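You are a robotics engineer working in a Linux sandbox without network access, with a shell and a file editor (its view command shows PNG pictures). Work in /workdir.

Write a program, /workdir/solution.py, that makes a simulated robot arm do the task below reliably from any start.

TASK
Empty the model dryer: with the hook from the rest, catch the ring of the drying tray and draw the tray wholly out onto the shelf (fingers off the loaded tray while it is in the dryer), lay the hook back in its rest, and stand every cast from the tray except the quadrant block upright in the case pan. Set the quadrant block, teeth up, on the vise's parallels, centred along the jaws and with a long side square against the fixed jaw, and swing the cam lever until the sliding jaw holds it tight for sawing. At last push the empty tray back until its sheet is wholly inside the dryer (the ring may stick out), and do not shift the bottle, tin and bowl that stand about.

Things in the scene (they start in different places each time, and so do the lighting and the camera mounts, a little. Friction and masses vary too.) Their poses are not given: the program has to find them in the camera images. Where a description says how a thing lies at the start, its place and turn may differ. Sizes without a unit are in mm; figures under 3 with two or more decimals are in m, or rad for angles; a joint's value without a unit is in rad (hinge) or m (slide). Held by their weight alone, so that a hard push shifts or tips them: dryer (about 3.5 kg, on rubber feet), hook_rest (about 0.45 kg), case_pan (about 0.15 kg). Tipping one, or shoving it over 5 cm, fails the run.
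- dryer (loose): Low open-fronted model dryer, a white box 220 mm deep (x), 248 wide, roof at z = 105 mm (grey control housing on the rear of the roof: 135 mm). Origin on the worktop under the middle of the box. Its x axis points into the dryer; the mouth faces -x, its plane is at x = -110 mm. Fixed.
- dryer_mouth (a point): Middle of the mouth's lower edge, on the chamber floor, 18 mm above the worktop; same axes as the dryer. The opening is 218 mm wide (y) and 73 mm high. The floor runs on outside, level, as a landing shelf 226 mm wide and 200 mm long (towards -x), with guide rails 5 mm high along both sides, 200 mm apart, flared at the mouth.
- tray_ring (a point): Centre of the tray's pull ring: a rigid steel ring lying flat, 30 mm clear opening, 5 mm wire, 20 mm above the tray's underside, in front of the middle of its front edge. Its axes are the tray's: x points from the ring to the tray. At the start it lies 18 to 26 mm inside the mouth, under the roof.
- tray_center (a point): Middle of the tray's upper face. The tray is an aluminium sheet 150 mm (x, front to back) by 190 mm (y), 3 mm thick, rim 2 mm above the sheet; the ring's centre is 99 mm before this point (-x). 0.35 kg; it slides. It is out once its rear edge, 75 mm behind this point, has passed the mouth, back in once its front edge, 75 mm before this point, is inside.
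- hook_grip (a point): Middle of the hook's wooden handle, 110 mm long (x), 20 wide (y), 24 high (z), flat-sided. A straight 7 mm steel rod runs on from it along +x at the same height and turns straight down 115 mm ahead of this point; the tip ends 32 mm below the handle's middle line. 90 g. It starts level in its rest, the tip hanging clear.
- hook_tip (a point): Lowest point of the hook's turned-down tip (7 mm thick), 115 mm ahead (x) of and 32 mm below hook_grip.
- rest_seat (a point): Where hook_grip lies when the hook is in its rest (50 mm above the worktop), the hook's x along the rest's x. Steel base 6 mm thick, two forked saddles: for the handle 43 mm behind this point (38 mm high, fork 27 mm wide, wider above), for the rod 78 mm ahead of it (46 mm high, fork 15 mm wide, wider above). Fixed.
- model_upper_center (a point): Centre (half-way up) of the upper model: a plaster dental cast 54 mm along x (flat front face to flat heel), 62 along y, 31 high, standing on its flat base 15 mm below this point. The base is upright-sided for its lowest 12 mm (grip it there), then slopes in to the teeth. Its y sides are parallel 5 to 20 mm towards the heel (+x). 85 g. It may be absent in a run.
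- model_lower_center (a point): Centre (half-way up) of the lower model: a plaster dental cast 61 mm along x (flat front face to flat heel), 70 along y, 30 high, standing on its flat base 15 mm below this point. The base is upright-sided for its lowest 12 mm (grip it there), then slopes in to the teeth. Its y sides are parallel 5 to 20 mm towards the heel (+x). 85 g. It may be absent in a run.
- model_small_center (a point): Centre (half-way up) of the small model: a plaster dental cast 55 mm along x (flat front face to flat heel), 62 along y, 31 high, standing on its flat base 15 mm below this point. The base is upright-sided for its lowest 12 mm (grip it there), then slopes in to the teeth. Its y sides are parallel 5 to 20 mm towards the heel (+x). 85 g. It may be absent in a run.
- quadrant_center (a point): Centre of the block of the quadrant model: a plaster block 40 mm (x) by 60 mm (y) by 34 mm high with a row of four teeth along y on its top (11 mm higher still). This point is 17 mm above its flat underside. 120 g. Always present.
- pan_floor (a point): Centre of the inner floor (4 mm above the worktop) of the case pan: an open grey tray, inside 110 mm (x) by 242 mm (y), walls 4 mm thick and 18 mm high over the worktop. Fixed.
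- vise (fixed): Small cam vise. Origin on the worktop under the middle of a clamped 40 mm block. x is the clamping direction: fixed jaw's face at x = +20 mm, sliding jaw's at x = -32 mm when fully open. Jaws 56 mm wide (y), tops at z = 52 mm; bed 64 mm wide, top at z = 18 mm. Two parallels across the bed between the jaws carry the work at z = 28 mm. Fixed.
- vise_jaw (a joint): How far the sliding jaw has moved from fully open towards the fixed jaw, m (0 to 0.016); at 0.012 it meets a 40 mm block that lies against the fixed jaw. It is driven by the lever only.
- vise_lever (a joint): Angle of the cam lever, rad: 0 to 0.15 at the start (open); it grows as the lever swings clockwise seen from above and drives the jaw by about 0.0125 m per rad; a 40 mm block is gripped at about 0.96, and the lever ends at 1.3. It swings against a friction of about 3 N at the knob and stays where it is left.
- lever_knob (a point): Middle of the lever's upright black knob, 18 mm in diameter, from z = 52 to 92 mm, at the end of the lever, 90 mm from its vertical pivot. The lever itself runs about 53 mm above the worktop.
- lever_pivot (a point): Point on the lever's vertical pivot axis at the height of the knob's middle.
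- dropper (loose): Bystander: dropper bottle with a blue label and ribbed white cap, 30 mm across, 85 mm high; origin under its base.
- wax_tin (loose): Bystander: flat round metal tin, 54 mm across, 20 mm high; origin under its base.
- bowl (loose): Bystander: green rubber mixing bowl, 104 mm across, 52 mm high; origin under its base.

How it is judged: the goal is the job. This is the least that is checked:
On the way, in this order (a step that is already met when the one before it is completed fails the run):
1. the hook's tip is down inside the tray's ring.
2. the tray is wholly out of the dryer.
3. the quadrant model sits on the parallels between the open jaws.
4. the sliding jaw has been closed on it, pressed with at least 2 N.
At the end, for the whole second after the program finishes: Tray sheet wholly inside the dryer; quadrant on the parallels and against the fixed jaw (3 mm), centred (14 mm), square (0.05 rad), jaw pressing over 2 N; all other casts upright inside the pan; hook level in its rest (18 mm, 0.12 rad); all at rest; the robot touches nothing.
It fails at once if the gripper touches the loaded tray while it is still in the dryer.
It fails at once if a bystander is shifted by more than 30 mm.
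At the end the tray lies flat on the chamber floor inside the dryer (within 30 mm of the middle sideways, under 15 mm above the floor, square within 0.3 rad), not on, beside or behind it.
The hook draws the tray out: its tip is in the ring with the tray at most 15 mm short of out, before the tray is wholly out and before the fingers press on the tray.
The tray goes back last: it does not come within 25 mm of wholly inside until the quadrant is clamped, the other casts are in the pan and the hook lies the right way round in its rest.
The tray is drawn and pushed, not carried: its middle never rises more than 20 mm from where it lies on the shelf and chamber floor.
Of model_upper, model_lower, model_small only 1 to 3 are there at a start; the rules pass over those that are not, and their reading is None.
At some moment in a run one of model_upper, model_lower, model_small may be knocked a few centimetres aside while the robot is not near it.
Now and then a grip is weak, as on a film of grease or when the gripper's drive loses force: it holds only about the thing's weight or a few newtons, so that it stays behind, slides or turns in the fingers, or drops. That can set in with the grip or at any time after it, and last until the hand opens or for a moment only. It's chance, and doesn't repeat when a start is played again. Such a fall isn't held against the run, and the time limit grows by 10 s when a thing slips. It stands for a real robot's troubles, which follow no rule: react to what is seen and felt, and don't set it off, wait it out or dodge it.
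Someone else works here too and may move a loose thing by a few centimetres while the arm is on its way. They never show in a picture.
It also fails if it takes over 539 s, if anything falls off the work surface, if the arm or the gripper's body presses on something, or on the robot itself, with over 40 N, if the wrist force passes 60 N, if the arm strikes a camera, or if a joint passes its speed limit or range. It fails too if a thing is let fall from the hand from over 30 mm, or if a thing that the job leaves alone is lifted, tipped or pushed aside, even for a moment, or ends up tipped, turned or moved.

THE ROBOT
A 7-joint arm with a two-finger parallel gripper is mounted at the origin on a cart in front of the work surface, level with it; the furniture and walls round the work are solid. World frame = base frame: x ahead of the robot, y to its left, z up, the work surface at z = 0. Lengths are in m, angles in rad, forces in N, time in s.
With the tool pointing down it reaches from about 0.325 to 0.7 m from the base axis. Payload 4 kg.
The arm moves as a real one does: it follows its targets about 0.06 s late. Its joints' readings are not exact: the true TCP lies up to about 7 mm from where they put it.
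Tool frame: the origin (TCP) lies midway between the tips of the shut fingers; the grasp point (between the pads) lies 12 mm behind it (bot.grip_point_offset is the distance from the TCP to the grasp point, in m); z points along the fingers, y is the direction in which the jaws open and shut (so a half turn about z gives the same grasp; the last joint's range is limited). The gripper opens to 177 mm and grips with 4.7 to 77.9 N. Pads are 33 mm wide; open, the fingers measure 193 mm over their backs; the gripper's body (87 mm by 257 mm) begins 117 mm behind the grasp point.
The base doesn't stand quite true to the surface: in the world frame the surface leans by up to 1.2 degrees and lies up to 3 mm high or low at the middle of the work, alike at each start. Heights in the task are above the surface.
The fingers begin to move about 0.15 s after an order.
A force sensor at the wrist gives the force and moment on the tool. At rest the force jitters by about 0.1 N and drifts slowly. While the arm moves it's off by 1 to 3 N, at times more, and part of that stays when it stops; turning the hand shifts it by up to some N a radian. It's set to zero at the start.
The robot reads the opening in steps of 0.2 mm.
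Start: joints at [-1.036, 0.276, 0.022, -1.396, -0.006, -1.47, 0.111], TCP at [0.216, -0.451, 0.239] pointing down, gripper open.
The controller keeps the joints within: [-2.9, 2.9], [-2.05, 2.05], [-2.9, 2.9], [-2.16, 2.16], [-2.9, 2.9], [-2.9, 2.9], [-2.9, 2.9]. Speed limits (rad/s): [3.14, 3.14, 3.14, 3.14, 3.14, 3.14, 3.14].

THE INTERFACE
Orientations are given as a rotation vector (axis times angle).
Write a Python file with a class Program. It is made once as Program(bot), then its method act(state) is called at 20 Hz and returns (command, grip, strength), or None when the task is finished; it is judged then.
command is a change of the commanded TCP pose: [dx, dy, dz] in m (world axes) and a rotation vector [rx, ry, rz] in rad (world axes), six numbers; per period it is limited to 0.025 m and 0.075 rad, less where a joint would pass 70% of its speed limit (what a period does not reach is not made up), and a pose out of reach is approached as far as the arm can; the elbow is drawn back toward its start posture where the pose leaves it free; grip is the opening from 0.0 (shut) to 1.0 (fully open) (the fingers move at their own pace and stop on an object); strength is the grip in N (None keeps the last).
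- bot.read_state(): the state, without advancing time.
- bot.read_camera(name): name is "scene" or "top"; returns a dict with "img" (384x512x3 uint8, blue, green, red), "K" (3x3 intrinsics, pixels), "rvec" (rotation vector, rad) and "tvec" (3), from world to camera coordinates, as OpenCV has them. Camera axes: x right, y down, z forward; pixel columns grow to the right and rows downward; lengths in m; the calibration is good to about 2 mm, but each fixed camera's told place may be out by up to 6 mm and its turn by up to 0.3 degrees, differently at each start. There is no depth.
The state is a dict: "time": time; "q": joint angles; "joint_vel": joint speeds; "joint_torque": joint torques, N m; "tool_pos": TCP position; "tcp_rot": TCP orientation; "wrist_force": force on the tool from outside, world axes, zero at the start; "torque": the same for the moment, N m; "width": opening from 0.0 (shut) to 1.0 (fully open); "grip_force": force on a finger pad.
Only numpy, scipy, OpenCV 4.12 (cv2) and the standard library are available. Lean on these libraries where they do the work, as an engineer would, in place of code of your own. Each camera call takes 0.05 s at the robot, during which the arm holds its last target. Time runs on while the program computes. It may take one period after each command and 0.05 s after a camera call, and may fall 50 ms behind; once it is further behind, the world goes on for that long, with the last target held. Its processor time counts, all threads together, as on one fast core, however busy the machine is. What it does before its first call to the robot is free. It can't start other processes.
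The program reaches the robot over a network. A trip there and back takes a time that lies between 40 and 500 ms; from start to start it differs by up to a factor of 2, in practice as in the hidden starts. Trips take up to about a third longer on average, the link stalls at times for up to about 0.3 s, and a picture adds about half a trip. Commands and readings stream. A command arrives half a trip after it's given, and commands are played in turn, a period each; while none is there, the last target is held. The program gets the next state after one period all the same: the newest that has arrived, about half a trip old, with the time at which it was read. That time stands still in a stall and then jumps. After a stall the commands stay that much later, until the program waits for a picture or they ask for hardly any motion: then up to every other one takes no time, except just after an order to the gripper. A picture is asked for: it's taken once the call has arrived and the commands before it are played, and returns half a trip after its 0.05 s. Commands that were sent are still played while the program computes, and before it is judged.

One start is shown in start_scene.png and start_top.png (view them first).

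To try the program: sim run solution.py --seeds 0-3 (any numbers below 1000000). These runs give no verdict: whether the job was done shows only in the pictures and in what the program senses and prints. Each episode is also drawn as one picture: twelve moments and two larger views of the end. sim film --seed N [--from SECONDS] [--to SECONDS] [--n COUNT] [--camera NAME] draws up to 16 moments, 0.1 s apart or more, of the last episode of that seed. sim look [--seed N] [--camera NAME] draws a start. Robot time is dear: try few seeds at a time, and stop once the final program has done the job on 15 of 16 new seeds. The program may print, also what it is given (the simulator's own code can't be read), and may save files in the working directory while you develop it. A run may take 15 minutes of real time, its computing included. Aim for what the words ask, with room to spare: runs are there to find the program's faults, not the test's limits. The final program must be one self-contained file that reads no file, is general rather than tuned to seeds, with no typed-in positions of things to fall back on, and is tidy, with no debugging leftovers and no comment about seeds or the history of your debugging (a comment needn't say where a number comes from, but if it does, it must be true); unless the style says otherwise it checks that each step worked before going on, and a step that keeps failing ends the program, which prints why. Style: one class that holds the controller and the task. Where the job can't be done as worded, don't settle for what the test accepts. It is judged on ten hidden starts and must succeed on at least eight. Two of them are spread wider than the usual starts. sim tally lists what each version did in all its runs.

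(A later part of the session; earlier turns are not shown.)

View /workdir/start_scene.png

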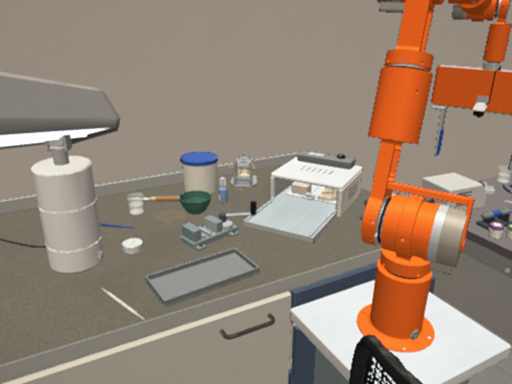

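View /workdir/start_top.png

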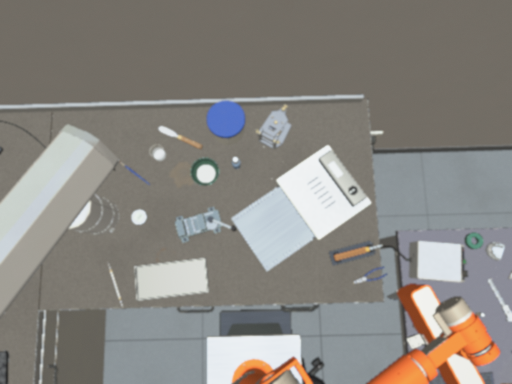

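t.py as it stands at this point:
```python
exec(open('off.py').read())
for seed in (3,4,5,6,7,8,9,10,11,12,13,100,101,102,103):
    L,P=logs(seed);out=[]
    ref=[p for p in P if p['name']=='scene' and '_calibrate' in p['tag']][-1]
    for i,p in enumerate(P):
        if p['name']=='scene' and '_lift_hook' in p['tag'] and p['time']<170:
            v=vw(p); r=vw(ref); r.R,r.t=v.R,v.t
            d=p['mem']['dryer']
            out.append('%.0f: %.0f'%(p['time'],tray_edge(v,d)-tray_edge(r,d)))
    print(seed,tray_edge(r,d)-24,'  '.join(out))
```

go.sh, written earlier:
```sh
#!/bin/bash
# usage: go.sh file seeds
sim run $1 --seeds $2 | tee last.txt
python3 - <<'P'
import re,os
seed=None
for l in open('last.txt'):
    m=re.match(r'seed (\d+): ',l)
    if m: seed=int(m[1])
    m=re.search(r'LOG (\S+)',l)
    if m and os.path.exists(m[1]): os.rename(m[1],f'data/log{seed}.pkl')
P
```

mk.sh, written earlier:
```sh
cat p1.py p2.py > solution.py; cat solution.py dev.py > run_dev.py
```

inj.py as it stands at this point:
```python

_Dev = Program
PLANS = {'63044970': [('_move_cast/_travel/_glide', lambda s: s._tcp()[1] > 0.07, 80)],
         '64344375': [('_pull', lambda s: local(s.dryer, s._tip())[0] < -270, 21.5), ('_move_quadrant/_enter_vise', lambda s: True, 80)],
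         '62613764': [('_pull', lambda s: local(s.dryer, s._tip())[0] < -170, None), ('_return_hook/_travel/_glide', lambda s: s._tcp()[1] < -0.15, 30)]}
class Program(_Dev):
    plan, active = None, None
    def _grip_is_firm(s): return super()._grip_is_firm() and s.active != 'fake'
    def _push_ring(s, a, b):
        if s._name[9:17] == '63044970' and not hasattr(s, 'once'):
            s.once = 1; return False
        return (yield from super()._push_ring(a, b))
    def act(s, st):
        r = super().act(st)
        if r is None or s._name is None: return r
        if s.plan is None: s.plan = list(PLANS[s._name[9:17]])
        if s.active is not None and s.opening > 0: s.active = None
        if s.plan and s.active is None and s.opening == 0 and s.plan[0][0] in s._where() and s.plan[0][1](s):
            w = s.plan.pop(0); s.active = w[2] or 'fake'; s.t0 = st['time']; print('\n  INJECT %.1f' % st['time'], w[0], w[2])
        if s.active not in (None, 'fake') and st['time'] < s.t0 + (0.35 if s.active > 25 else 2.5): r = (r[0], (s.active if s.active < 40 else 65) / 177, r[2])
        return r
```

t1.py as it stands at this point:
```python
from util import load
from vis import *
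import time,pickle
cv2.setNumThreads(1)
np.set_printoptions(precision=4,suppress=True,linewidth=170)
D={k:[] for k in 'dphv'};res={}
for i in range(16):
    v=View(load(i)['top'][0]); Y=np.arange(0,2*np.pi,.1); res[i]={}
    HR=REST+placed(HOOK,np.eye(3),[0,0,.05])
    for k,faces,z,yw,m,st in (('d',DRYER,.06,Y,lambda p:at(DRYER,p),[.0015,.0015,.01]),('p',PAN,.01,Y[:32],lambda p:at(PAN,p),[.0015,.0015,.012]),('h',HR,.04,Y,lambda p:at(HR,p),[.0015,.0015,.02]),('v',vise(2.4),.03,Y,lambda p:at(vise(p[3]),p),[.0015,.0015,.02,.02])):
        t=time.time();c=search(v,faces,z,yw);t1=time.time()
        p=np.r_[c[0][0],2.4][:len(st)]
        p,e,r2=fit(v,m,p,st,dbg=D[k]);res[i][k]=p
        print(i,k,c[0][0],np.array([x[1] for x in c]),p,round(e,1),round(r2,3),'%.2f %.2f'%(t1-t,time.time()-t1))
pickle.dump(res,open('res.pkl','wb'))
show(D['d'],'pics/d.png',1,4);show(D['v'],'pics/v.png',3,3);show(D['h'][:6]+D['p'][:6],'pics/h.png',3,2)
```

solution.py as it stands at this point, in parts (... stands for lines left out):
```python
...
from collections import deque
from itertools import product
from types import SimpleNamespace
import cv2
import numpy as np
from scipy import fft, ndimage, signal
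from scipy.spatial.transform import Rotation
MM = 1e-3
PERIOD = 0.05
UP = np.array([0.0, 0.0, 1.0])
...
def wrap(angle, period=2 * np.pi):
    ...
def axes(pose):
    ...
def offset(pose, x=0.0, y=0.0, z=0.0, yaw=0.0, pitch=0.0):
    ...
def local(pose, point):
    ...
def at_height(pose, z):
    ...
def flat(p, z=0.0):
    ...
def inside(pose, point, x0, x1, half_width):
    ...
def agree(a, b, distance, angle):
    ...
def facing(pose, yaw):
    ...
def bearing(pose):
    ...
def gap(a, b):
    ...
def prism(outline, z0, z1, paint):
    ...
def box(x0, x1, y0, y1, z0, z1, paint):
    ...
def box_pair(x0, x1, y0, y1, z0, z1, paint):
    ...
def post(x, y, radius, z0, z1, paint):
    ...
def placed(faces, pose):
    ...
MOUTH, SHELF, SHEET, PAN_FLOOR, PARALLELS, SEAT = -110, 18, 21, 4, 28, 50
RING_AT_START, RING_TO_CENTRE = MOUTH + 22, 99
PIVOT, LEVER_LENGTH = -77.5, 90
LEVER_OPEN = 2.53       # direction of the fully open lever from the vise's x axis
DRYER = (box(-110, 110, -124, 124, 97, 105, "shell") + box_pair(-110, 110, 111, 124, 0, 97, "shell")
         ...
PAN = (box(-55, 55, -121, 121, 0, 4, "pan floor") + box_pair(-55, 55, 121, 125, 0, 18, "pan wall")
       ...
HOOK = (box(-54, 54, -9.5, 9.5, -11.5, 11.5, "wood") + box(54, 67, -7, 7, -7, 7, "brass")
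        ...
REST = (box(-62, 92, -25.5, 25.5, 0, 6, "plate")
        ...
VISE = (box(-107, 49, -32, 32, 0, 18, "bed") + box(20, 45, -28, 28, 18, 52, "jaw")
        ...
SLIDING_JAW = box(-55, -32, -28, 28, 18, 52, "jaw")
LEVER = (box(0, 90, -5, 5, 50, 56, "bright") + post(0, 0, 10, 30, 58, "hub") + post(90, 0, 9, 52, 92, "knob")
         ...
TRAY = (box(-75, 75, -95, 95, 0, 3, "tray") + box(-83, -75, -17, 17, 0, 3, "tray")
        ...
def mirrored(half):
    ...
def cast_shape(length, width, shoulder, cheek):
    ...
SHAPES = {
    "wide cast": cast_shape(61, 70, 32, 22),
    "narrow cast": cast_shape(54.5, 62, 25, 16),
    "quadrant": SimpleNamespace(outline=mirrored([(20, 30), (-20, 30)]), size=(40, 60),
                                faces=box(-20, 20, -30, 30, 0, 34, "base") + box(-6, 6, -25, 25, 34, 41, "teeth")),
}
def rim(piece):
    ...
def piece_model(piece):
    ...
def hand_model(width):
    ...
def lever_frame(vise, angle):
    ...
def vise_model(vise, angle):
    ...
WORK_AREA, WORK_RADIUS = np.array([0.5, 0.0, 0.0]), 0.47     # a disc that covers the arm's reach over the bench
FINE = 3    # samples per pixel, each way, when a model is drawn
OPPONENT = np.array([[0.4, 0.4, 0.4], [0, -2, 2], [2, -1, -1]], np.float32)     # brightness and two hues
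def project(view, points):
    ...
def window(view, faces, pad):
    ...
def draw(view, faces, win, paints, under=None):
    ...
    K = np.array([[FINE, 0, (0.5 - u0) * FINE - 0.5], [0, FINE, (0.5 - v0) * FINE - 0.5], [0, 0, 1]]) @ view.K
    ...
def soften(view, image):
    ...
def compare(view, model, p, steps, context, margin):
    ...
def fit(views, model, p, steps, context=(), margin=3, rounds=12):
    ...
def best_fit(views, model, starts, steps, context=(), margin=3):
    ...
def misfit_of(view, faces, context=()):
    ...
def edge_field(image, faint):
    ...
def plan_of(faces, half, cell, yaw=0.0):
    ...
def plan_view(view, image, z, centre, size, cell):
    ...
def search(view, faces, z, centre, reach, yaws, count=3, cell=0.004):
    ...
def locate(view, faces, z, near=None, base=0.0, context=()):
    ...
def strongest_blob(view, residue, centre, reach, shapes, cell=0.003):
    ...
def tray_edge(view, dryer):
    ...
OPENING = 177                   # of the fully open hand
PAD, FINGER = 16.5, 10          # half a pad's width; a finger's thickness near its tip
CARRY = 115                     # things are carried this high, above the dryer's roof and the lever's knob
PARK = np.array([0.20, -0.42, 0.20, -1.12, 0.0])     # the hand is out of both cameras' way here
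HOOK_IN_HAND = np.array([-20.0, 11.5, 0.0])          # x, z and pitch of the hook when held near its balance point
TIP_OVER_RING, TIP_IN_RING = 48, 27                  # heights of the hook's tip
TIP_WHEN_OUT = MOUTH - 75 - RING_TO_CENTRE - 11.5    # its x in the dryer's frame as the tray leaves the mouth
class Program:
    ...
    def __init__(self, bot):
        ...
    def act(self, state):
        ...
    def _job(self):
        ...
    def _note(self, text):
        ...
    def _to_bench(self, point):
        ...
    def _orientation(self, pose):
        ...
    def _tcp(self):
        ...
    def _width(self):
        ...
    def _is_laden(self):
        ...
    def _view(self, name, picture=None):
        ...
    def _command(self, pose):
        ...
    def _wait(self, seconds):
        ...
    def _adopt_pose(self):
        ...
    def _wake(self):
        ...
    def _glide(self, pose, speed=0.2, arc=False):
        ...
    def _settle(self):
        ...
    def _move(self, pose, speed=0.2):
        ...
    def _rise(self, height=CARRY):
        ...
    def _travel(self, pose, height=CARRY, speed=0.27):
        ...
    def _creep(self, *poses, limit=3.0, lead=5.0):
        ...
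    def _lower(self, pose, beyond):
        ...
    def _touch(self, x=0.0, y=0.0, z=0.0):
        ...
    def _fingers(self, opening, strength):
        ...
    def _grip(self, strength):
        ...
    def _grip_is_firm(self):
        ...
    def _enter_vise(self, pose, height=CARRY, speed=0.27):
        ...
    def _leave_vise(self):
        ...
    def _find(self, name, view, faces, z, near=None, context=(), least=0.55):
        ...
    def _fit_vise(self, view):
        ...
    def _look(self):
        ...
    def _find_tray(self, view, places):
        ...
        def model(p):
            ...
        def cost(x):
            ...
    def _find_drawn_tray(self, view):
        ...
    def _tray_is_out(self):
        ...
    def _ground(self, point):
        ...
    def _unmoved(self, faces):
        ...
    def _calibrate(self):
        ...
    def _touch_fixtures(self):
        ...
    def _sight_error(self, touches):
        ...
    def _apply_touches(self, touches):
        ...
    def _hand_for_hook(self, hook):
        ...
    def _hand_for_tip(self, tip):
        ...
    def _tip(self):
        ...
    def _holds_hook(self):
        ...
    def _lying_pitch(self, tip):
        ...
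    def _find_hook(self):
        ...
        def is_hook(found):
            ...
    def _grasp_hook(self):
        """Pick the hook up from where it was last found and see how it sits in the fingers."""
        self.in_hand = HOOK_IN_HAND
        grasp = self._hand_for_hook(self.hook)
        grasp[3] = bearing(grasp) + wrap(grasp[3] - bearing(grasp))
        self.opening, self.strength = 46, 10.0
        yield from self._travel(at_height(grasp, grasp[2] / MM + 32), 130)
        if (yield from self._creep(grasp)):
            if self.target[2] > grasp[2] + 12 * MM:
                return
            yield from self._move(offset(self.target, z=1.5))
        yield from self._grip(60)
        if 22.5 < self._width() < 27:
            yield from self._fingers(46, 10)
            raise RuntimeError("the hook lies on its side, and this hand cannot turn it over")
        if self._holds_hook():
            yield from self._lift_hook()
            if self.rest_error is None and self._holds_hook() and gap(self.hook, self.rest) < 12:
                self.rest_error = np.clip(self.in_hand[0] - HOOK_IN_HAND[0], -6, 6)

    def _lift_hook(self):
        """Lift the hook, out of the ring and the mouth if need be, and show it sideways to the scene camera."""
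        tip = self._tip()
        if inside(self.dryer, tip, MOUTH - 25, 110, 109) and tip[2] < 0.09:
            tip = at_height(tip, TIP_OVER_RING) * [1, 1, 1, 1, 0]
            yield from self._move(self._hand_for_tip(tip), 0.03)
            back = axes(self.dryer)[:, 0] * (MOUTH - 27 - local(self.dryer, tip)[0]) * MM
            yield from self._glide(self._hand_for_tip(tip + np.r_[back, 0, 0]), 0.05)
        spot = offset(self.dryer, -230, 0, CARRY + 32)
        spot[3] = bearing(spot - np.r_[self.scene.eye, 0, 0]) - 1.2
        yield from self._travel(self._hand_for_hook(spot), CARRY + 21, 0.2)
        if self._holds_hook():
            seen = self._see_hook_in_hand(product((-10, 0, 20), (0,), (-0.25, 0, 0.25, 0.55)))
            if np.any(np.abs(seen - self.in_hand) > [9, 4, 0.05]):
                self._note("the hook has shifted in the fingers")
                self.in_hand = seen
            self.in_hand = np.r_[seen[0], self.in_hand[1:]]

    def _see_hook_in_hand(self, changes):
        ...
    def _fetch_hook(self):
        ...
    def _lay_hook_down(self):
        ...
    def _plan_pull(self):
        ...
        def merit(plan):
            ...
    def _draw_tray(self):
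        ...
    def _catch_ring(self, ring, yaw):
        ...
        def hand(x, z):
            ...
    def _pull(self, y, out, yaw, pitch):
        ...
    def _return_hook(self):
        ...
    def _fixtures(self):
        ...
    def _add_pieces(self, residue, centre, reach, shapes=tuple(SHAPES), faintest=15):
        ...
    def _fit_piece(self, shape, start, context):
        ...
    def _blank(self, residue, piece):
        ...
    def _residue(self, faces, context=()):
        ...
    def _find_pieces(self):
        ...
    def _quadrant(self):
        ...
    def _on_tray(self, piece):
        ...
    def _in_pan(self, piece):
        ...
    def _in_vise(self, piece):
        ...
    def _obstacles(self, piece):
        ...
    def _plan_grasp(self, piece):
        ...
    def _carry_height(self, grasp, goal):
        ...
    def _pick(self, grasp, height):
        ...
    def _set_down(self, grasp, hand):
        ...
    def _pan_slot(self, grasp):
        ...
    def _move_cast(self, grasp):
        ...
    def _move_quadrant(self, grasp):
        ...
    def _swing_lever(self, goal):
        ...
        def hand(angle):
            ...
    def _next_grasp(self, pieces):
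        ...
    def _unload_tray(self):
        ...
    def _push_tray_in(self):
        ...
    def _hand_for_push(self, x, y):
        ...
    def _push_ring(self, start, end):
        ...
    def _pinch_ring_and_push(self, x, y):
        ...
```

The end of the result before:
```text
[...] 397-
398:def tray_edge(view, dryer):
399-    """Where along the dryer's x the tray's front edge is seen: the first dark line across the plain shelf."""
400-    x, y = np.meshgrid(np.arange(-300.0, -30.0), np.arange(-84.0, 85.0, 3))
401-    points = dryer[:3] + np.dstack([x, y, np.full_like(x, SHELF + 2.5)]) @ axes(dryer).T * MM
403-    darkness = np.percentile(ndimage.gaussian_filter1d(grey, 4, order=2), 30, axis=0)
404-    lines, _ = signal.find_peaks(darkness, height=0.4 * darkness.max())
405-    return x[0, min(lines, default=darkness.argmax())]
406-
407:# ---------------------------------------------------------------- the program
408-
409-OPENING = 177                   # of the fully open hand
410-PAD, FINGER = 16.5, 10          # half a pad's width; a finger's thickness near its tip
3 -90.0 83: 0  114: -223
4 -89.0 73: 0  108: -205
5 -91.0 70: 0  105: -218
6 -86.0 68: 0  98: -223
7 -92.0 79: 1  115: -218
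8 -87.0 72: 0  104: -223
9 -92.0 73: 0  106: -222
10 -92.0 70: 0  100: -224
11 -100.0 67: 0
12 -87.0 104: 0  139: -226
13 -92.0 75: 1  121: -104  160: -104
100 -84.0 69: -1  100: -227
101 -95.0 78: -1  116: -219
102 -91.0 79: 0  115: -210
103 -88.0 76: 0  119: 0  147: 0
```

```bash
cd /workdir && python3 - <<'E'
def rep(f,a,b):
    s=open(f).read()
    assert s.count(a)==1,a
    open(f,'w').write(s.replace(a,b))
rep('p2.py','''            if self._holds_hook():
                yield from self._creep(self._hand_for_tip(np.r_[tip[:4], pitch]), limit=2, lead=4)
        if self._holds_hook():
            yield from self._move(offset(self.target, z=1))
            yield from self._fingers(46, 10)
''','''            hand = self._hand_for_tip(np.r_[tip[:4], pitch])
            touched = self._holds_hook() and (yield from self._creep(hand, limit=2, lead=4))
        if touched:
            yield from self._move(offset(self.target, z=1.5))
        if self._holds_hook():
            yield from self._fingers(46, 10)
''')
s=open('p1.py').read().rstrip('\n')+'\n\n'
open('p1.py','w').write(s)
rep('inj.py',"PLANS = {","PLANS = {'64970992': [('_catch_ring/_travel', lambda s: True, None), ('_pull', lambda s: local(s.dryer, s._tip())[0] < -120, None)],\n ")
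rep('inj.py',"PLANS[s._name[9:17]]","PLANS.get(s._name[9:17], [])")
E
sh mk.sh; grep -n -B4 -A1 "the program$" solution.py; cat run_dev.py inj.py > run_inj.py; ./go.sh run_inj.py 103-106
```

```text
404-    lines, _ = signal.find_peaks(darkness, height=0.4 * darkness.max())
405-    return x[0, min(lines, default=darkness.argmax())]
406-
407-
408:# ---------------------------------------------------------------- the program
409-
seed 103: ran (324.19 s, 19.94 s of it while the program computed)
  peaks (forces smoothed over 0.04 s; joint_speed as a share of its limit): {'wrist_N': 31.84, 'joint_speed': 0.38}; upsets: ['case_pan was moved 18 mm at 34.2 s', 'model_upper knocked at 37.7 s']
  printed:
      fix [ 0.0031 -0.0107  0.      0.0059  0.    ] bench [ 0.0178 -0.0043  0.    ] vise resid [-1.7 -0.1  0. ]
      hook True [-0. -0. 50.] -0.0
      inhand [-20.76   9.53  -0.01]
      t=75 plan (28, 0, 0)
    
      INJECT 74.9 _catch_ring/_travel None
    81 s: the hook slips; laying it down to grip it afresh
    94 s: the tray is not out; trying again
      hook False [-214.6  130.1   36.5] 0.3
      inhand [-22.39  11.45  -0.02]
      t=112 plan (28, 0, 0)
      inhand [-18.71  13.18  -0.03]
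      INJECT 127.2 _pull None
      inhand [-18.6   11.85  -0.01]129 s: the hook slips; laying it down to grip it afresh
    138 s: the tray is not out; trying again
      hook False [-235.1  123.5   35.2] 0.31
      inhand [-22.12  11.44  -0.02]
      t=154 plan (28, 0, 0)
      inhand [-18.63  11.85   0.  ]  inhand [-18.56  11.9   -0.02]  inhand [-19.07  12.07  -0.03]  inhand [-20.57  11.85  -0.02]  inhand [-22.3   11.09  -0.02]  hook True [-2.7  1.8 50. ] 0.0
      t=195 tray [-210.4   -0.6] | narr@z21[ 5. 53.] q0.50 quad@z21[-44.  46.] q0.53
      pick h114 quadrant merit 5.0 span 60.0 width 59.8 True
      t=234 tray [-210.5   -0.6] | narr@z21[ 5. 52.] q0.76 quad@vise[-2. -1.] q0.71
      pick h55 narrow cast merit 5.0 span 54.5 width 53.1 True
      t=264 tray [-210.5   -0.6] | narr@pan[  1. -80.] q0.73 quad@vise[-2. -1.] q0.71
      lever True 1.129
      t=292 tray [-210.5   -0.6] | narr@pan[  1. -80.] q0.74 quad@vise[-0. -1.] q0.56
      hook True [-2.7  1.9 50. ] 0.0
      tray end (array([-8.8, -1.4]), np.float64(-0.009))
    Done after 319 s.
    LOG data/run_64970992.pkl
seed 104: ran (346.99 s, 20.52 s of it while the program computed)
  peaks (forces smoothed over 0.04 s; joint_speed as a share of its limit): {'wrist_N': 29.47, 'joint_speed': 0.39}; upsets: ['model_upper knocked at 34.5 s']
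  printed:
      fix [0.0102 0.0015 0.     0.0053 0.    ] bench [ 0.0172 -0.0038  0.    ] vise resid [-1.1  0.3  0. ]
      hook True [ 0.   0.2 50. ] -0.0
      inhand [-20.48  10.76  -0.03]
      t=78 plan (28, 0, 0)
      inhand [-17.22  10.88  -0.  ]  inhand [-17.23  11.58  -0.  ]  inhand [-18.33  11.08  -0.01]  inhand [-18.99  11.09  -0.01]  inhand [-19.55  11.25  -0.01]  inhand [-19.11  11.06  -0.02]  hook True [-4.1  2.  50. ] 0.0
      t=132 tray [-209.1   -0.3] | narr@z21[36. 46.] q0.71 narr@z21[-37. -48.] q0.78 narr@z21[-24.  64.] q0.77 quad@z21[ 37. -43.] q0.71
      pick h79 narrow cast merit 5.0 span 54.5 width 59.7 True
      t=167 tray [-209.2   -0.2] | narr@z21[-37. -48.] q0.78 narr@z21[-24.  64.] q0.79 quad@z21[ 37. -43.] q0.71 wide@pan[  1. -82.] q0.77
      pick h79 narrow cast merit 5.0 span 54.5 width 53.6 True
      t=204 tray [-209.3   -0.2] | narr@z21[-24.  64.] q0.79 quad@z21[ 37. -42.] q0.71 wide@pan[  1. -82.] q0.77 narr@pan[ 1. -7.] q0.83
      pick h105 narrow cast merit 5.0 span 54.5 width 53.2 True
      t=242 tray [-209.3   -0.1] | quad@z21[ 37. -43.] q0.71 wide@pan[  1. -82.] q0.77 narr@pan[ 1. -7.] q0.83 narr@pan[ 2. 65.] q0.83
      pick h114 quadrant merit 5.0 span 60.0 width 59.8 True
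      t=283 tray [-209.3   -0.1] | wide@pan[  1. -82.] q0.79 narr@pan[ 1. -7.] q0.83 narr@pan[ 2. 65.] q0.84 quad@vise[-3. -0.] q0.83
      lever True 1.139
      t=312 tray [-209.3   -0.1] | wide@pan[  1. -82.] q0.78 narr@pan[ 1. -7.] q0.83 narr@pan[ 2. 65.] q0.84 quad@vise[-1.  0.] q0.78
      hook True [-4.1  2.  50. ] 0.0
      tray end (array([-7.6,  1. ]), np.float64(0.007))
    Done after 342 s.
    LOG data/run_61798163.pkl
seed 105: ran (344.37 s, 24.71 s of it while the program computed)
  peaks (forces smoothed over 0.04 s; joint_speed as a share of its limit): {'wrist_N': 22.73, 'joint_speed': 0.38}; upsets: ['model_lower knocked at 31.6 s', 'case_pan was moved 29 mm at 33.1 s']
  printed:
      fix [-0.002  -0.0073  0.      0.0073  0.    ] bench [ 0.0182 -0.0042  0.    ] vise resid [-1.4 -0.6  0. ]
      hook True [ 2.7 -0.  50. ] -0.0
      inhand [-22.21   9.92  -0.03]
      t=71 plan (28, 0, 0)
      inhand [-15.17   9.77  -0.  ]  inhand [-17.66  10.7    0.  ]  inhand [-19.76  10.43  -0.01]  inhand [-19.51  10.55  -0.02]  inhand [-19.48  10.7   -0.01]  inhand [-22.52  10.73  -0.03]  hook True [-3.5 -0.8 50. ] -0.01
      t=117 tray [-209.2   -1.3] | narr@z21[ 35. -47.] q0.75 wide@z21[-38.  32.] q0.65 narr@z21[37. 45.] q0.79 quad@z21[-36. -46.] q0.59
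      pick h79 narrow cast merit 5.0 span 54.5 width 53.6 True
      t=149 tray [-208.9   -1.1] | wide@z21[-38.  32.] q0.64 narr@z21[37. 45.] q0.80 quad@z21[-37. -46.] q0.60 narr@pan[  1. -82.] q0.74
      pick h105 narrow cast merit 5.0 span 54.5 width 53.1 True
      t=181 tray [-209.1   -1.1] | wide@z21[-38.  32.] q0.69 quad@z21[-37. -46.] q0.59 narr@pan[  2. -82.] q0.70 narr@pan[  2. -17.] q0.74
      pick h105 wide cast merit 3.5 span 70.0 width 64.1 True
      t=222 tray [-209.2   -1.2] | quad@z21[-36. -46.] q0.60 narr@pan[  2. -16.] q0.70 narr@z4[-336.  -36.] q0.65 wide@pan[ 2. 52.] q0.72
      pick h115 narrow cast merit 5.0 span 54.5 width 53.8 True
      t=252 tray [-209.2   -1.2] | quad@z21[-36. -46.] q0.60 narr@pan[  2. -16.] q0.68 narr@pan[  2. -79.] q0.75 wide@pan[ 2. 52.] q0.72
      pick h114 quadrant merit 5.0 span 60.0 width 59.8 True
      t=289 tray [-209.    -1.1] | narr@pan[  2. -16.] q0.69 narr@pan[  2. -79.] q0.74 wide@pan[ 2. 52.] q0.72 quad@vise[-3. -2.] q0.80
      lever True 1.109
      t=315 tray [-209.    -1.1] | narr@pan[  2. -16.] q0.69 narr@pan[  2. -79.] q0.75 wide@pan[ 2. 52.] q0.72 quad@vise[-1. -2.] q0.67
      hook True [-3.5 -0.8 50. ] -0.01
      tray end (array([-8.3, -2.3]), np.float64(-0.02))
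    Done after 341 s.
    LOG data/run_62935292.pkl
seed 106: ran (300.36 s, 23.2 s of it while the program computed)
  peaks (forces smoothed over 0.04 s; joint_speed as a share of its limit): {'wrist_N': 19.28, 'joint_speed': 0.35}; upsets: ['model_upper knocked at 48.1 s']
  printed:
      fix [0.0049 0.0048 0.     0.009  0.    ] bench [ 0.0177 -0.0043  0.    ] vise resid [-1.1 -0.5  0. ]
      hook True [ 2.1 -0.3 50. ] 0.0
    65 s: the grip is weak; gripping afresh
      inhand [-19.99   9.58  -0.01]
      t=71 plan (28, 0, 0)
      inhand [-20.2   10.54   0.01]  inhand [-21.18  11.33   0.  ]  inhand [-20.56  11.12  -0.01]  inhand [-20.43   9.78  -0.01]  inhand [-19.04   9.5    0.  ]  inhand [-19.73   9.59  -0.01]  hook True [-2.9  1.1 50. ] -0.0
      t=115 tray [-210.3    0.5] | narr@z21[ 40. -48.] q0.73 narr@z21[-36.  45.] q0.71 quad@z21[-40. -48.] q0.48 narr@z21[43. 64.] q0.64
      pick h79 narrow cast merit 5.0 span 54.5 width 53.8 True
      t=145 tray [-210.3    0.4] | wide@z21[-36.  44.] q0.71 quad@z21[-40. -48.] q0.49 narr@z21[43. 64.] q0.63 narr@pan[-2. 81.] q0.79
      pick h105 wide cast merit 5.0 span 61.0 width 60.4 True
      t=177 tray [-210.3    0.5] | quad@z21[-39. -48.] q0.49 narr@z21[43. 64.] q0.62 wide@pan[-2.  7.] q0.80 narr@pan[-2. 81.] q0.78
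      pick h105 narrow cast merit 5.0 span 54.5 width 53.2 True
      t=209 tray [-210.2    0.7] | quad@z21[-40. -47.] q0.48 wide@pan[-2.  7.] q0.77 narr@pan[-2. 81.] q0.79 narr@pan[ -2. -67.] q0.81
      pick h114 quadrant merit 5.0 span 60.0 width 60.0 True
      t=245 tray [-210.2    0.7] | wide@pan[-2.  7.] q0.77 narr@pan[-2. 81.] q0.79 narr@pan[ -2. -67.] q0.81 quad@vise[-2. -1.] q0.80
      lever True 1.122
      t=269 tray [-210.2    0.7] | wide@pan[-2.  7.] q0.77 narr@pan[-2. 81.] q0.77 narr@pan[ -2. -67.] q0.81 quad@vise[-2. -1.] q0.72
      hook True [-3.   1.2 50. ] -0.0
      tray end (array([-12.4,  -1.2]), np.float64(-0.001))
    Done after 296 s.
    LOG data/run_64297025.pkl
seed 103 drawn, picture: /workdir/pics/film_47_103.png
seed 104 drawn, picture: /workdir/pics/film_47_104.png
seed 105 drawn, picture: /workdir/pics/film_47_105.png
seed 106 drawn, picture: /workdir/pics/film_47_106.png
4 run
```

```bash
cd /workdir && cat > t.py <<'E'
exec(open('off.py').read())
L,P=logs(105);ims=[]
for i in looks(P):
    p=P[i]
    if 110<p['time']<260:
        for q,h,pt in ((p,50,p['mem']['pan']),(P[i+1],50,p['mem']['pan']),(p,50,offset(p['mem']['dryer'],-200))):
            im=crop(vw(q),pt,h,380); cv2.putText(im,'%.0f'%(p['time']),(5,20),0,.6,(0,255,255)); ims.append(im)
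cv2.imwrite('pics/d.png',np.hstack([np.vstack(ims[i:i+3]) for i in range(0,len(ims),3)]))
pan=P[-1]['mem']['pan']
for l in L[::6]:
    if 200<l['time']<218: print('%.2f'%l['time'],l['where'][-32:],local(pan,l['tcp']).round(1),round(wrap(l['tcp'][3]-pan[3]),2),np.round(l['wrist_force'],1),round(l['width']*177,1),round(l['grip_force'],1))
E
python3 t.py
```

View /workdir/pics/d.png

```text
200.31 d_tray/_move_cast/_travel/_glide [ 56.3  19.5 105.3] 1.37 [ 1.1  0.2 -1.9] 64.1 29.0
200.61 _tray/_move_cast/_travel/_settle [ 21.5  46.  105.3] 1.5 [ 0.2 -1.  -1.8] 64.1 29.0
200.93 _tray/_move_cast/_travel/_settle [  1.3  60.2 105.3] 1.57 [ 0.7 -0.3 -2.5] 64.1 29.0
201.20 ove_cast/_set_down/_lower/_creep [ -0.7  58.8 105.1] 1.57 [ 0.4 -0.8 -2.1] 64.1 29.0
202.27 ove_cast/_set_down/_lower/_creep [ -0.1  60.5 105.2] 1.57 [ 0.8 -0.5 -1.8] 64.1 29.0
202.54 ove_cast/_set_down/_lower/_creep [  0.1  60.5 103.9] 1.57 [ 0.8 -0.4 -1.5] 64.1 29.0
202.87 ove_cast/_set_down/_lower/_creep [ -0.   60.5 101.7] 1.57 [ 0.4 -0.5 -1.8] 64.1 29.0
203.15 ove_cast/_set_down/_lower/_creep [-0.1 60.5 99.6] 1.57 [ 0.5 -0.4 -1.3] 64.1 29.0
203.44 ove_cast/_set_down/_lower/_creep [ 0.1 60.7 97.6] 1.57 [ 0.7 -1.1 -1.6] 64.1 29.0
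203.75 ove_cast/_set_down/_lower/_creep [ 0.3 60.9 95.5] 1.57 [ 0.7 -0.8 -1.6] 64.1 29.0
204.01 ove_cast/_set_down/_lower/_creep [ 0.5 61.2 94. ] 1.57 [ 0.4 -0.6 -1.3] 64.1 29.0
204.33 ove_cast/_set_down/_lower/_creep [ 0.4 61.2 91.5] 1.57 [ 0.4 -0.4 -2.1] 64.1 29.0
204.67 ove_cast/_set_down/_lower/_creep [ 0.1 60.7 89.1] 1.57 [ 0.8 -0.3 -1.2] 64.1 29.0
204.97 ove_cast/_set_down/_lower/_creep [-0.  60.6 86.7] 1.57 [ 1.  -0.4 -1.5] 64.1 29.0
205.28 ove_cast/_set_down/_lower/_creep [-0.  60.5 84.4] 1.57 [-0.2 -0.8 -1.8] 64.1 29.0
205.57 ove_cast/_set_down/_lower/_creep [-0.  60.5 82.3] 1.57 [ 0.1 -0.8 -1.4] 64.1 29.0
205.86 ove_cast/_set_down/_lower/_creep [-0.  60.5 80. ] 1.57 [ 0.3 -0.6 -2.2] 64.1 29.0
206.14 ove_cast/_set_down/_lower/_creep [-0.  60.5 77.9] 1.57 [ 0.3 -0.7 -1.7] 64.1 29.0
206.47 ove_cast/_set_down/_lower/_creep [ 0.  60.5 75.5] 1.57 [-0.  -0.7 -1.8] 64.1 29.0
206.77 ove_cast/_set_down/_lower/_creep [-0.  60.5 73.3] 1.57 [ 0.7 -0.3 -1.6] 64.1 29.0
207.04 ove_cast/_set_down/_lower/_creep [-0.  60.5 71.2] 1.57 [ 0.6 -0.3 -1.3] 64.1 29.0
207.37 ove_cast/_set_down/_lower/_creep [-0.  60.5 68.7] 1.57 [ 0.1 -0.6 -1.5] 64.1 29.0
207.64 ove_cast/_set_down/_lower/_creep [-0.  60.5 66.7] 1.57 [ 0.2 -0.6 -1.3] 64.1 29.0
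207.96 ove_cast/_set_down/_lower/_creep [-0.  60.5 64.3] 1.57 [ 0.5 -0.9 -1.7] 64.1 29.0
208.22 ove_cast/_set_down/_lower/_creep [-0.  60.5 62.3] 1.57 [ 0.5 -0.4 -1.6] 64.1 29.0
208.57 ove_cast/_set_down/_lower/_creep [-0.1 60.5 59.8] 1.57 [ 0.6 -0.6 -1.8] 64.1 29.0
208.84 ove_cast/_set_down/_lower/_creep [-0.1 60.5 58.5] 1.57 [ 0.4 -0.7 -1.5] 64.1 29.0
209.15 ove_cast/_set_down/_lower/_creep [ 0.  60.6 57.2] 1.57 [ 0.4 -0.3 -2.2] 64.1 29.0
209.44 ove_cast/_set_down/_lower/_creep [-0.  60.5 54.9] 1.57 [ 0.7 -0.4 -1.8] 64.1 29.0
209.78 ove_cast/_set_down/_lower/_creep [-0.  60.5 52.6] 1.57 [ 0.5 -0.5 -1.3] 64.1 29.0
210.07 ove_cast/_set_down/_lower/_creep [ 0.  60.5 50.4] 1.57 [ 0.5 -0.9 -1.3] 64.1 29.0
210.34 ove_cast/_set_down/_lower/_creep [-0.  60.5 48.6] 1.57 [ 0.3 -0.9 -1.9] 64.1 29.0
210.46 ove_cast/_set_down/_lower/_creep [-0.  60.5 47.6] 1.57 [ 0.1 -0.7 -1.7] 64.1 29.0
210.96 ove_cast/_set_down/_lower/_creep [ 0.  60.5 44.5] 1.57 [ 0.5 -0.3 -1.3] 64.1 29.0
211.20 ove_cast/_set_down/_lower/_creep [-0.1 60.5 43. ] 1.57 [ 1.  -0.2 -1.6] 64.1 29.0
211.53 ove_cast/_set_down/_lower/_creep [-0.  60.5 41.4] 1.57 [ 0.5 -0.6 -1.9] 64.1 29.0
211.86 ove_cast/_set_down/_lower/_creep [-0.  60.5 38.9] 1.57 [ 0.6 -0.8 -1.2] 64.1 29.0
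212.17 ove_cast/_set_down/_lower/_creep [-0.  60.5 36.7] 1.57 [ 0.3 -0.3 -1.8] 64.1 29.0
212.45 ove_cast/_set_down/_lower/_creep [ 0.  60.5 34.7] 1.57 [ 0.  -0.8 -1.3] 64.1 29.0
212.71 ove_cast/_set_down/_lower/_creep [-0.  60.5 32.7] 1.57 [ 0.5  0.1 -1.6] 64.1 29.0
213.07 ove_cast/_set_down/_lower/_creep [-0.  60.5 30. ] 1.57 [ 0.6 -0.5 -1.5] 64.1 29.0
213.34 ove_cast/_set_down/_lower/_creep [ 0.  60.5 28.2] 1.57 [ 0.3 -0.3 -1.6] 64.1 29.0
213.65 ove_cast/_set_down/_lower/_creep [-0.  60.5 26. ] 1.57 [ 0.4 -0.6 -1.5] 64.1 29.0
213.97 ove_cast/_set_down/_lower/_creep [-0.  60.5 23.5] 1.57 [ 0.2 -0.4 -1.7] 64.1 29.0
214.27 ove_cast/_set_down/_lower/_creep [-0.  60.5 21.3] 1.57 [ 0.1 -0.4 -1.5] 64.1 29.0
214.53 ove_cast/_set_down/_lower/_creep [-0.  60.5 19.3] 1.57 [ 0.2 -0.3 -1.4] 64.1 29.0
214.84 ove_cast/_set_down/_lower/_creep [-0.  60.5 17.1] 1.57 [ 0.5 -0.7 -1.4] 64.1 29.0
215.16 ove_cast/_set_down/_lower/_creep [ 0.  60.4 15. ] 1.57 [ 0.3 -1.2  0.7] 64.1 29.4
215.46 ay/_move_cast/_set_down/_fingers [ 0.2 60.2 14.2] 1.58 [-1.3 -1.7 10.4] 64.1 30.6
215.75 ay/_move_cast/_set_down/_fingers [ 0.4 60.1 13.5] 1.57 [ 0.5 -1.   2.1] 64.6 10.1
216.07 tray/_move_cast/_set_down/_glide [-0.8 59.2 13.3] 1.57 [ 0.4 -0.7 -0.5] 76.7 0.0
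216.34 tray/_move_cast/_set_down/_glide [-0.4 60.  14.8] 1.57 [ 0.6 -0.  -0.7] 76.7 0.0
216.68 tray/_move_cast/_set_down/_glide [-0.3 60.5 23. ] 1.57 [ 0.6 -1.5 -1.1] 76.7 0.0
216.97 _tray/_look/_travel/_rise/_glide [-0.3 60.9 42.7] 1.57 [ 0.6 -0.3 -0.4] 76.7 0.0
217.28 _tray/_look/_travel/_rise/_glide [-0.8 60.1 52.5] 1.57 [ 0.4 -0.  -1.7] 76.7 0.0
217.56 unload_tray/_look/_travel/_glide [ 0.3 61.  90.2] 1.57 [ 1.3 -0.5 -2.4] 76.7 0.0
217.87 unload_tray/_look/_travel/_glide [  1.   60.6 115.5] 1.57 [-0.1  0.2 -0.8] 76.7 0.0
```

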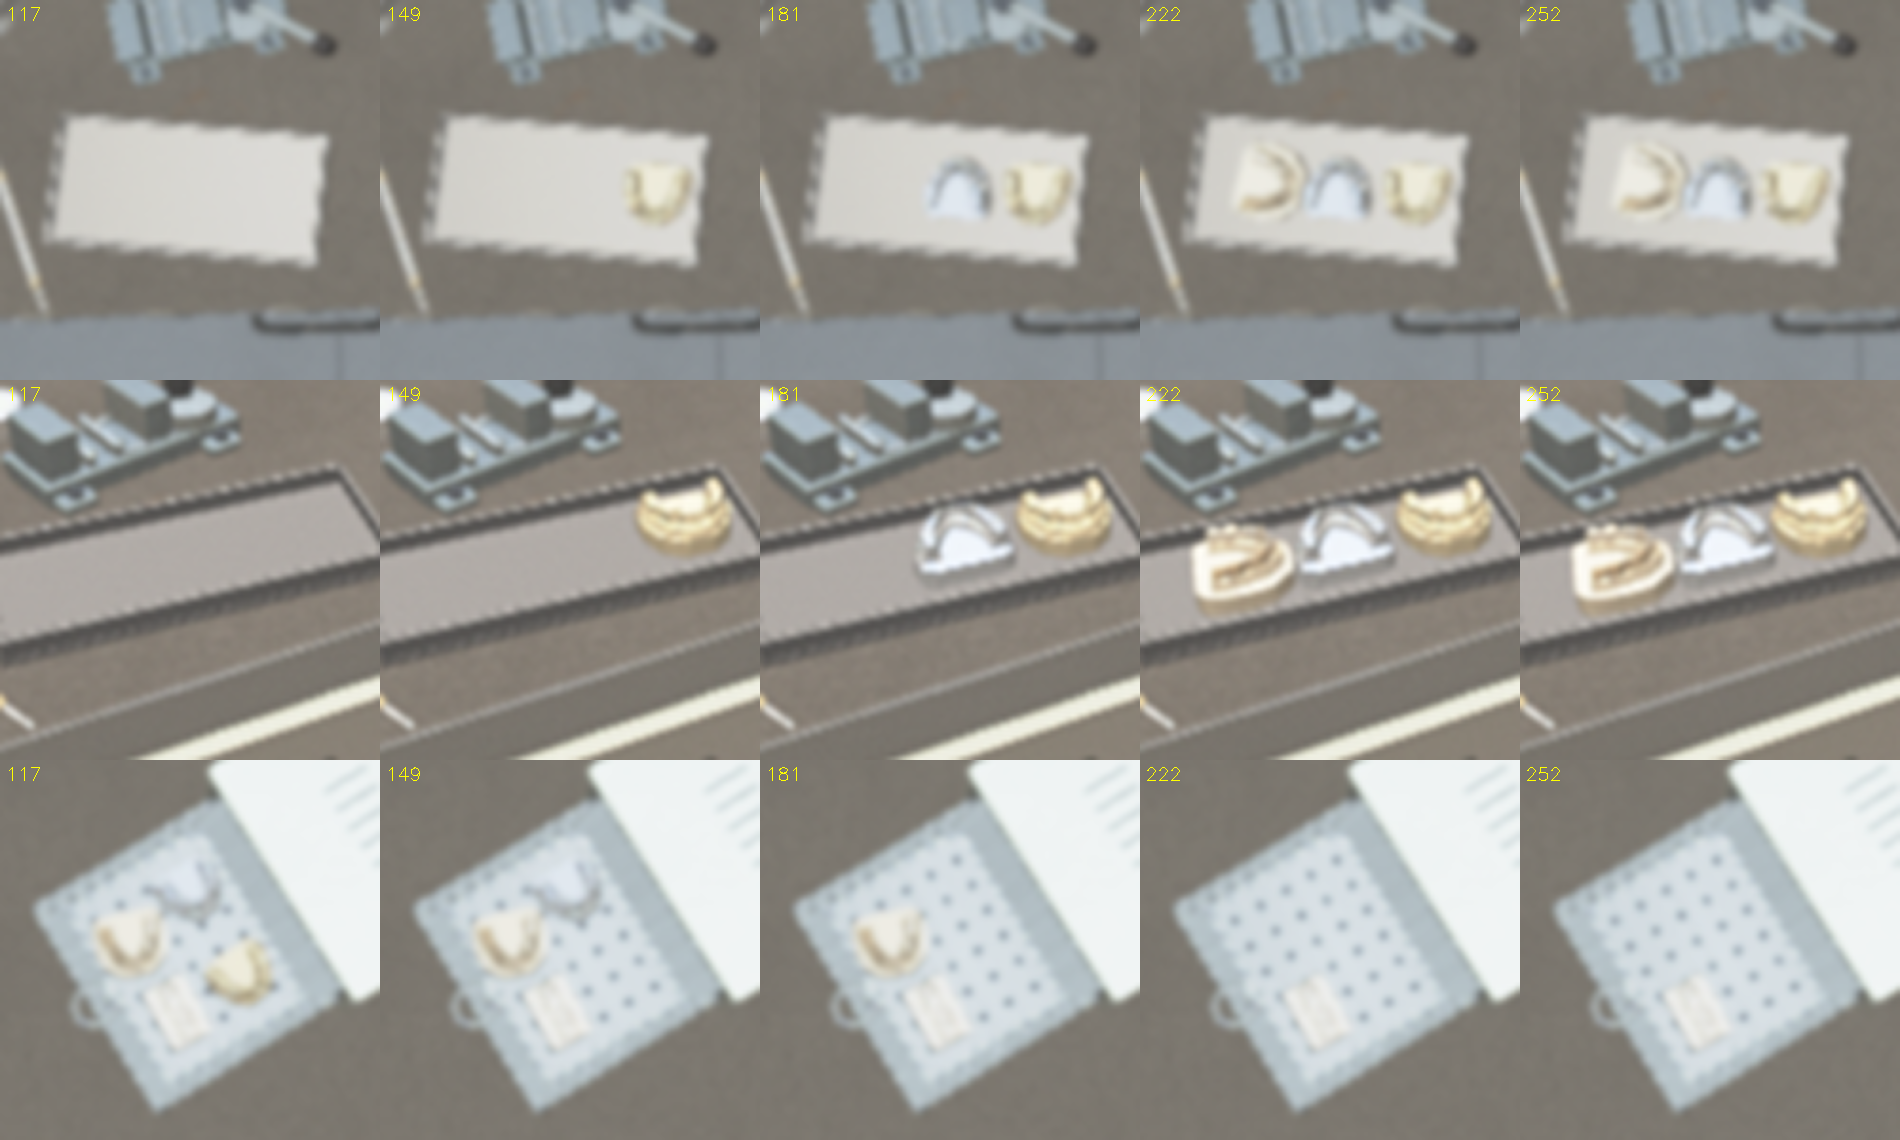

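```bash
cd /workdir && cat > t.py <<'E'
exec(open('off.py').read())
ims=[]
for seed in (0,2,3,4,5,6,7,8,9,10,11,12,13,100,101,102,103,104,105,106):
    L,P=logs(seed); v=vw(P[0]); im=cv2.resize(v.picture['img'],None,fx=2,fy=2,interpolation=cv2.INTER_CUBIC)
    for l in L[::2]:
        if l['tcp'][2]<0.095:
            u=project(v,l['tcp'][:3]*[1,1,0.3])*2; cv2.circle(im,tuple(int(a) for a in u),1,(0,0,255),-1)
    c=(project(v,np.array([0.52,0.02,0]))*2).astype(int); im=im[c[1]-190:c[1]+150,c[0]-250:c[0]+230]
    cv2.putText(im,str(seed),(5,20),0,.6,(0,255,255)); ims.append(im)
cv2.imwrite('pics/d.png',np.vstack([np.hstack(ims[i:i+4]) for i in range(0,20,4)]))
E
python3 t.py
```

View /workdir/pics/d.png

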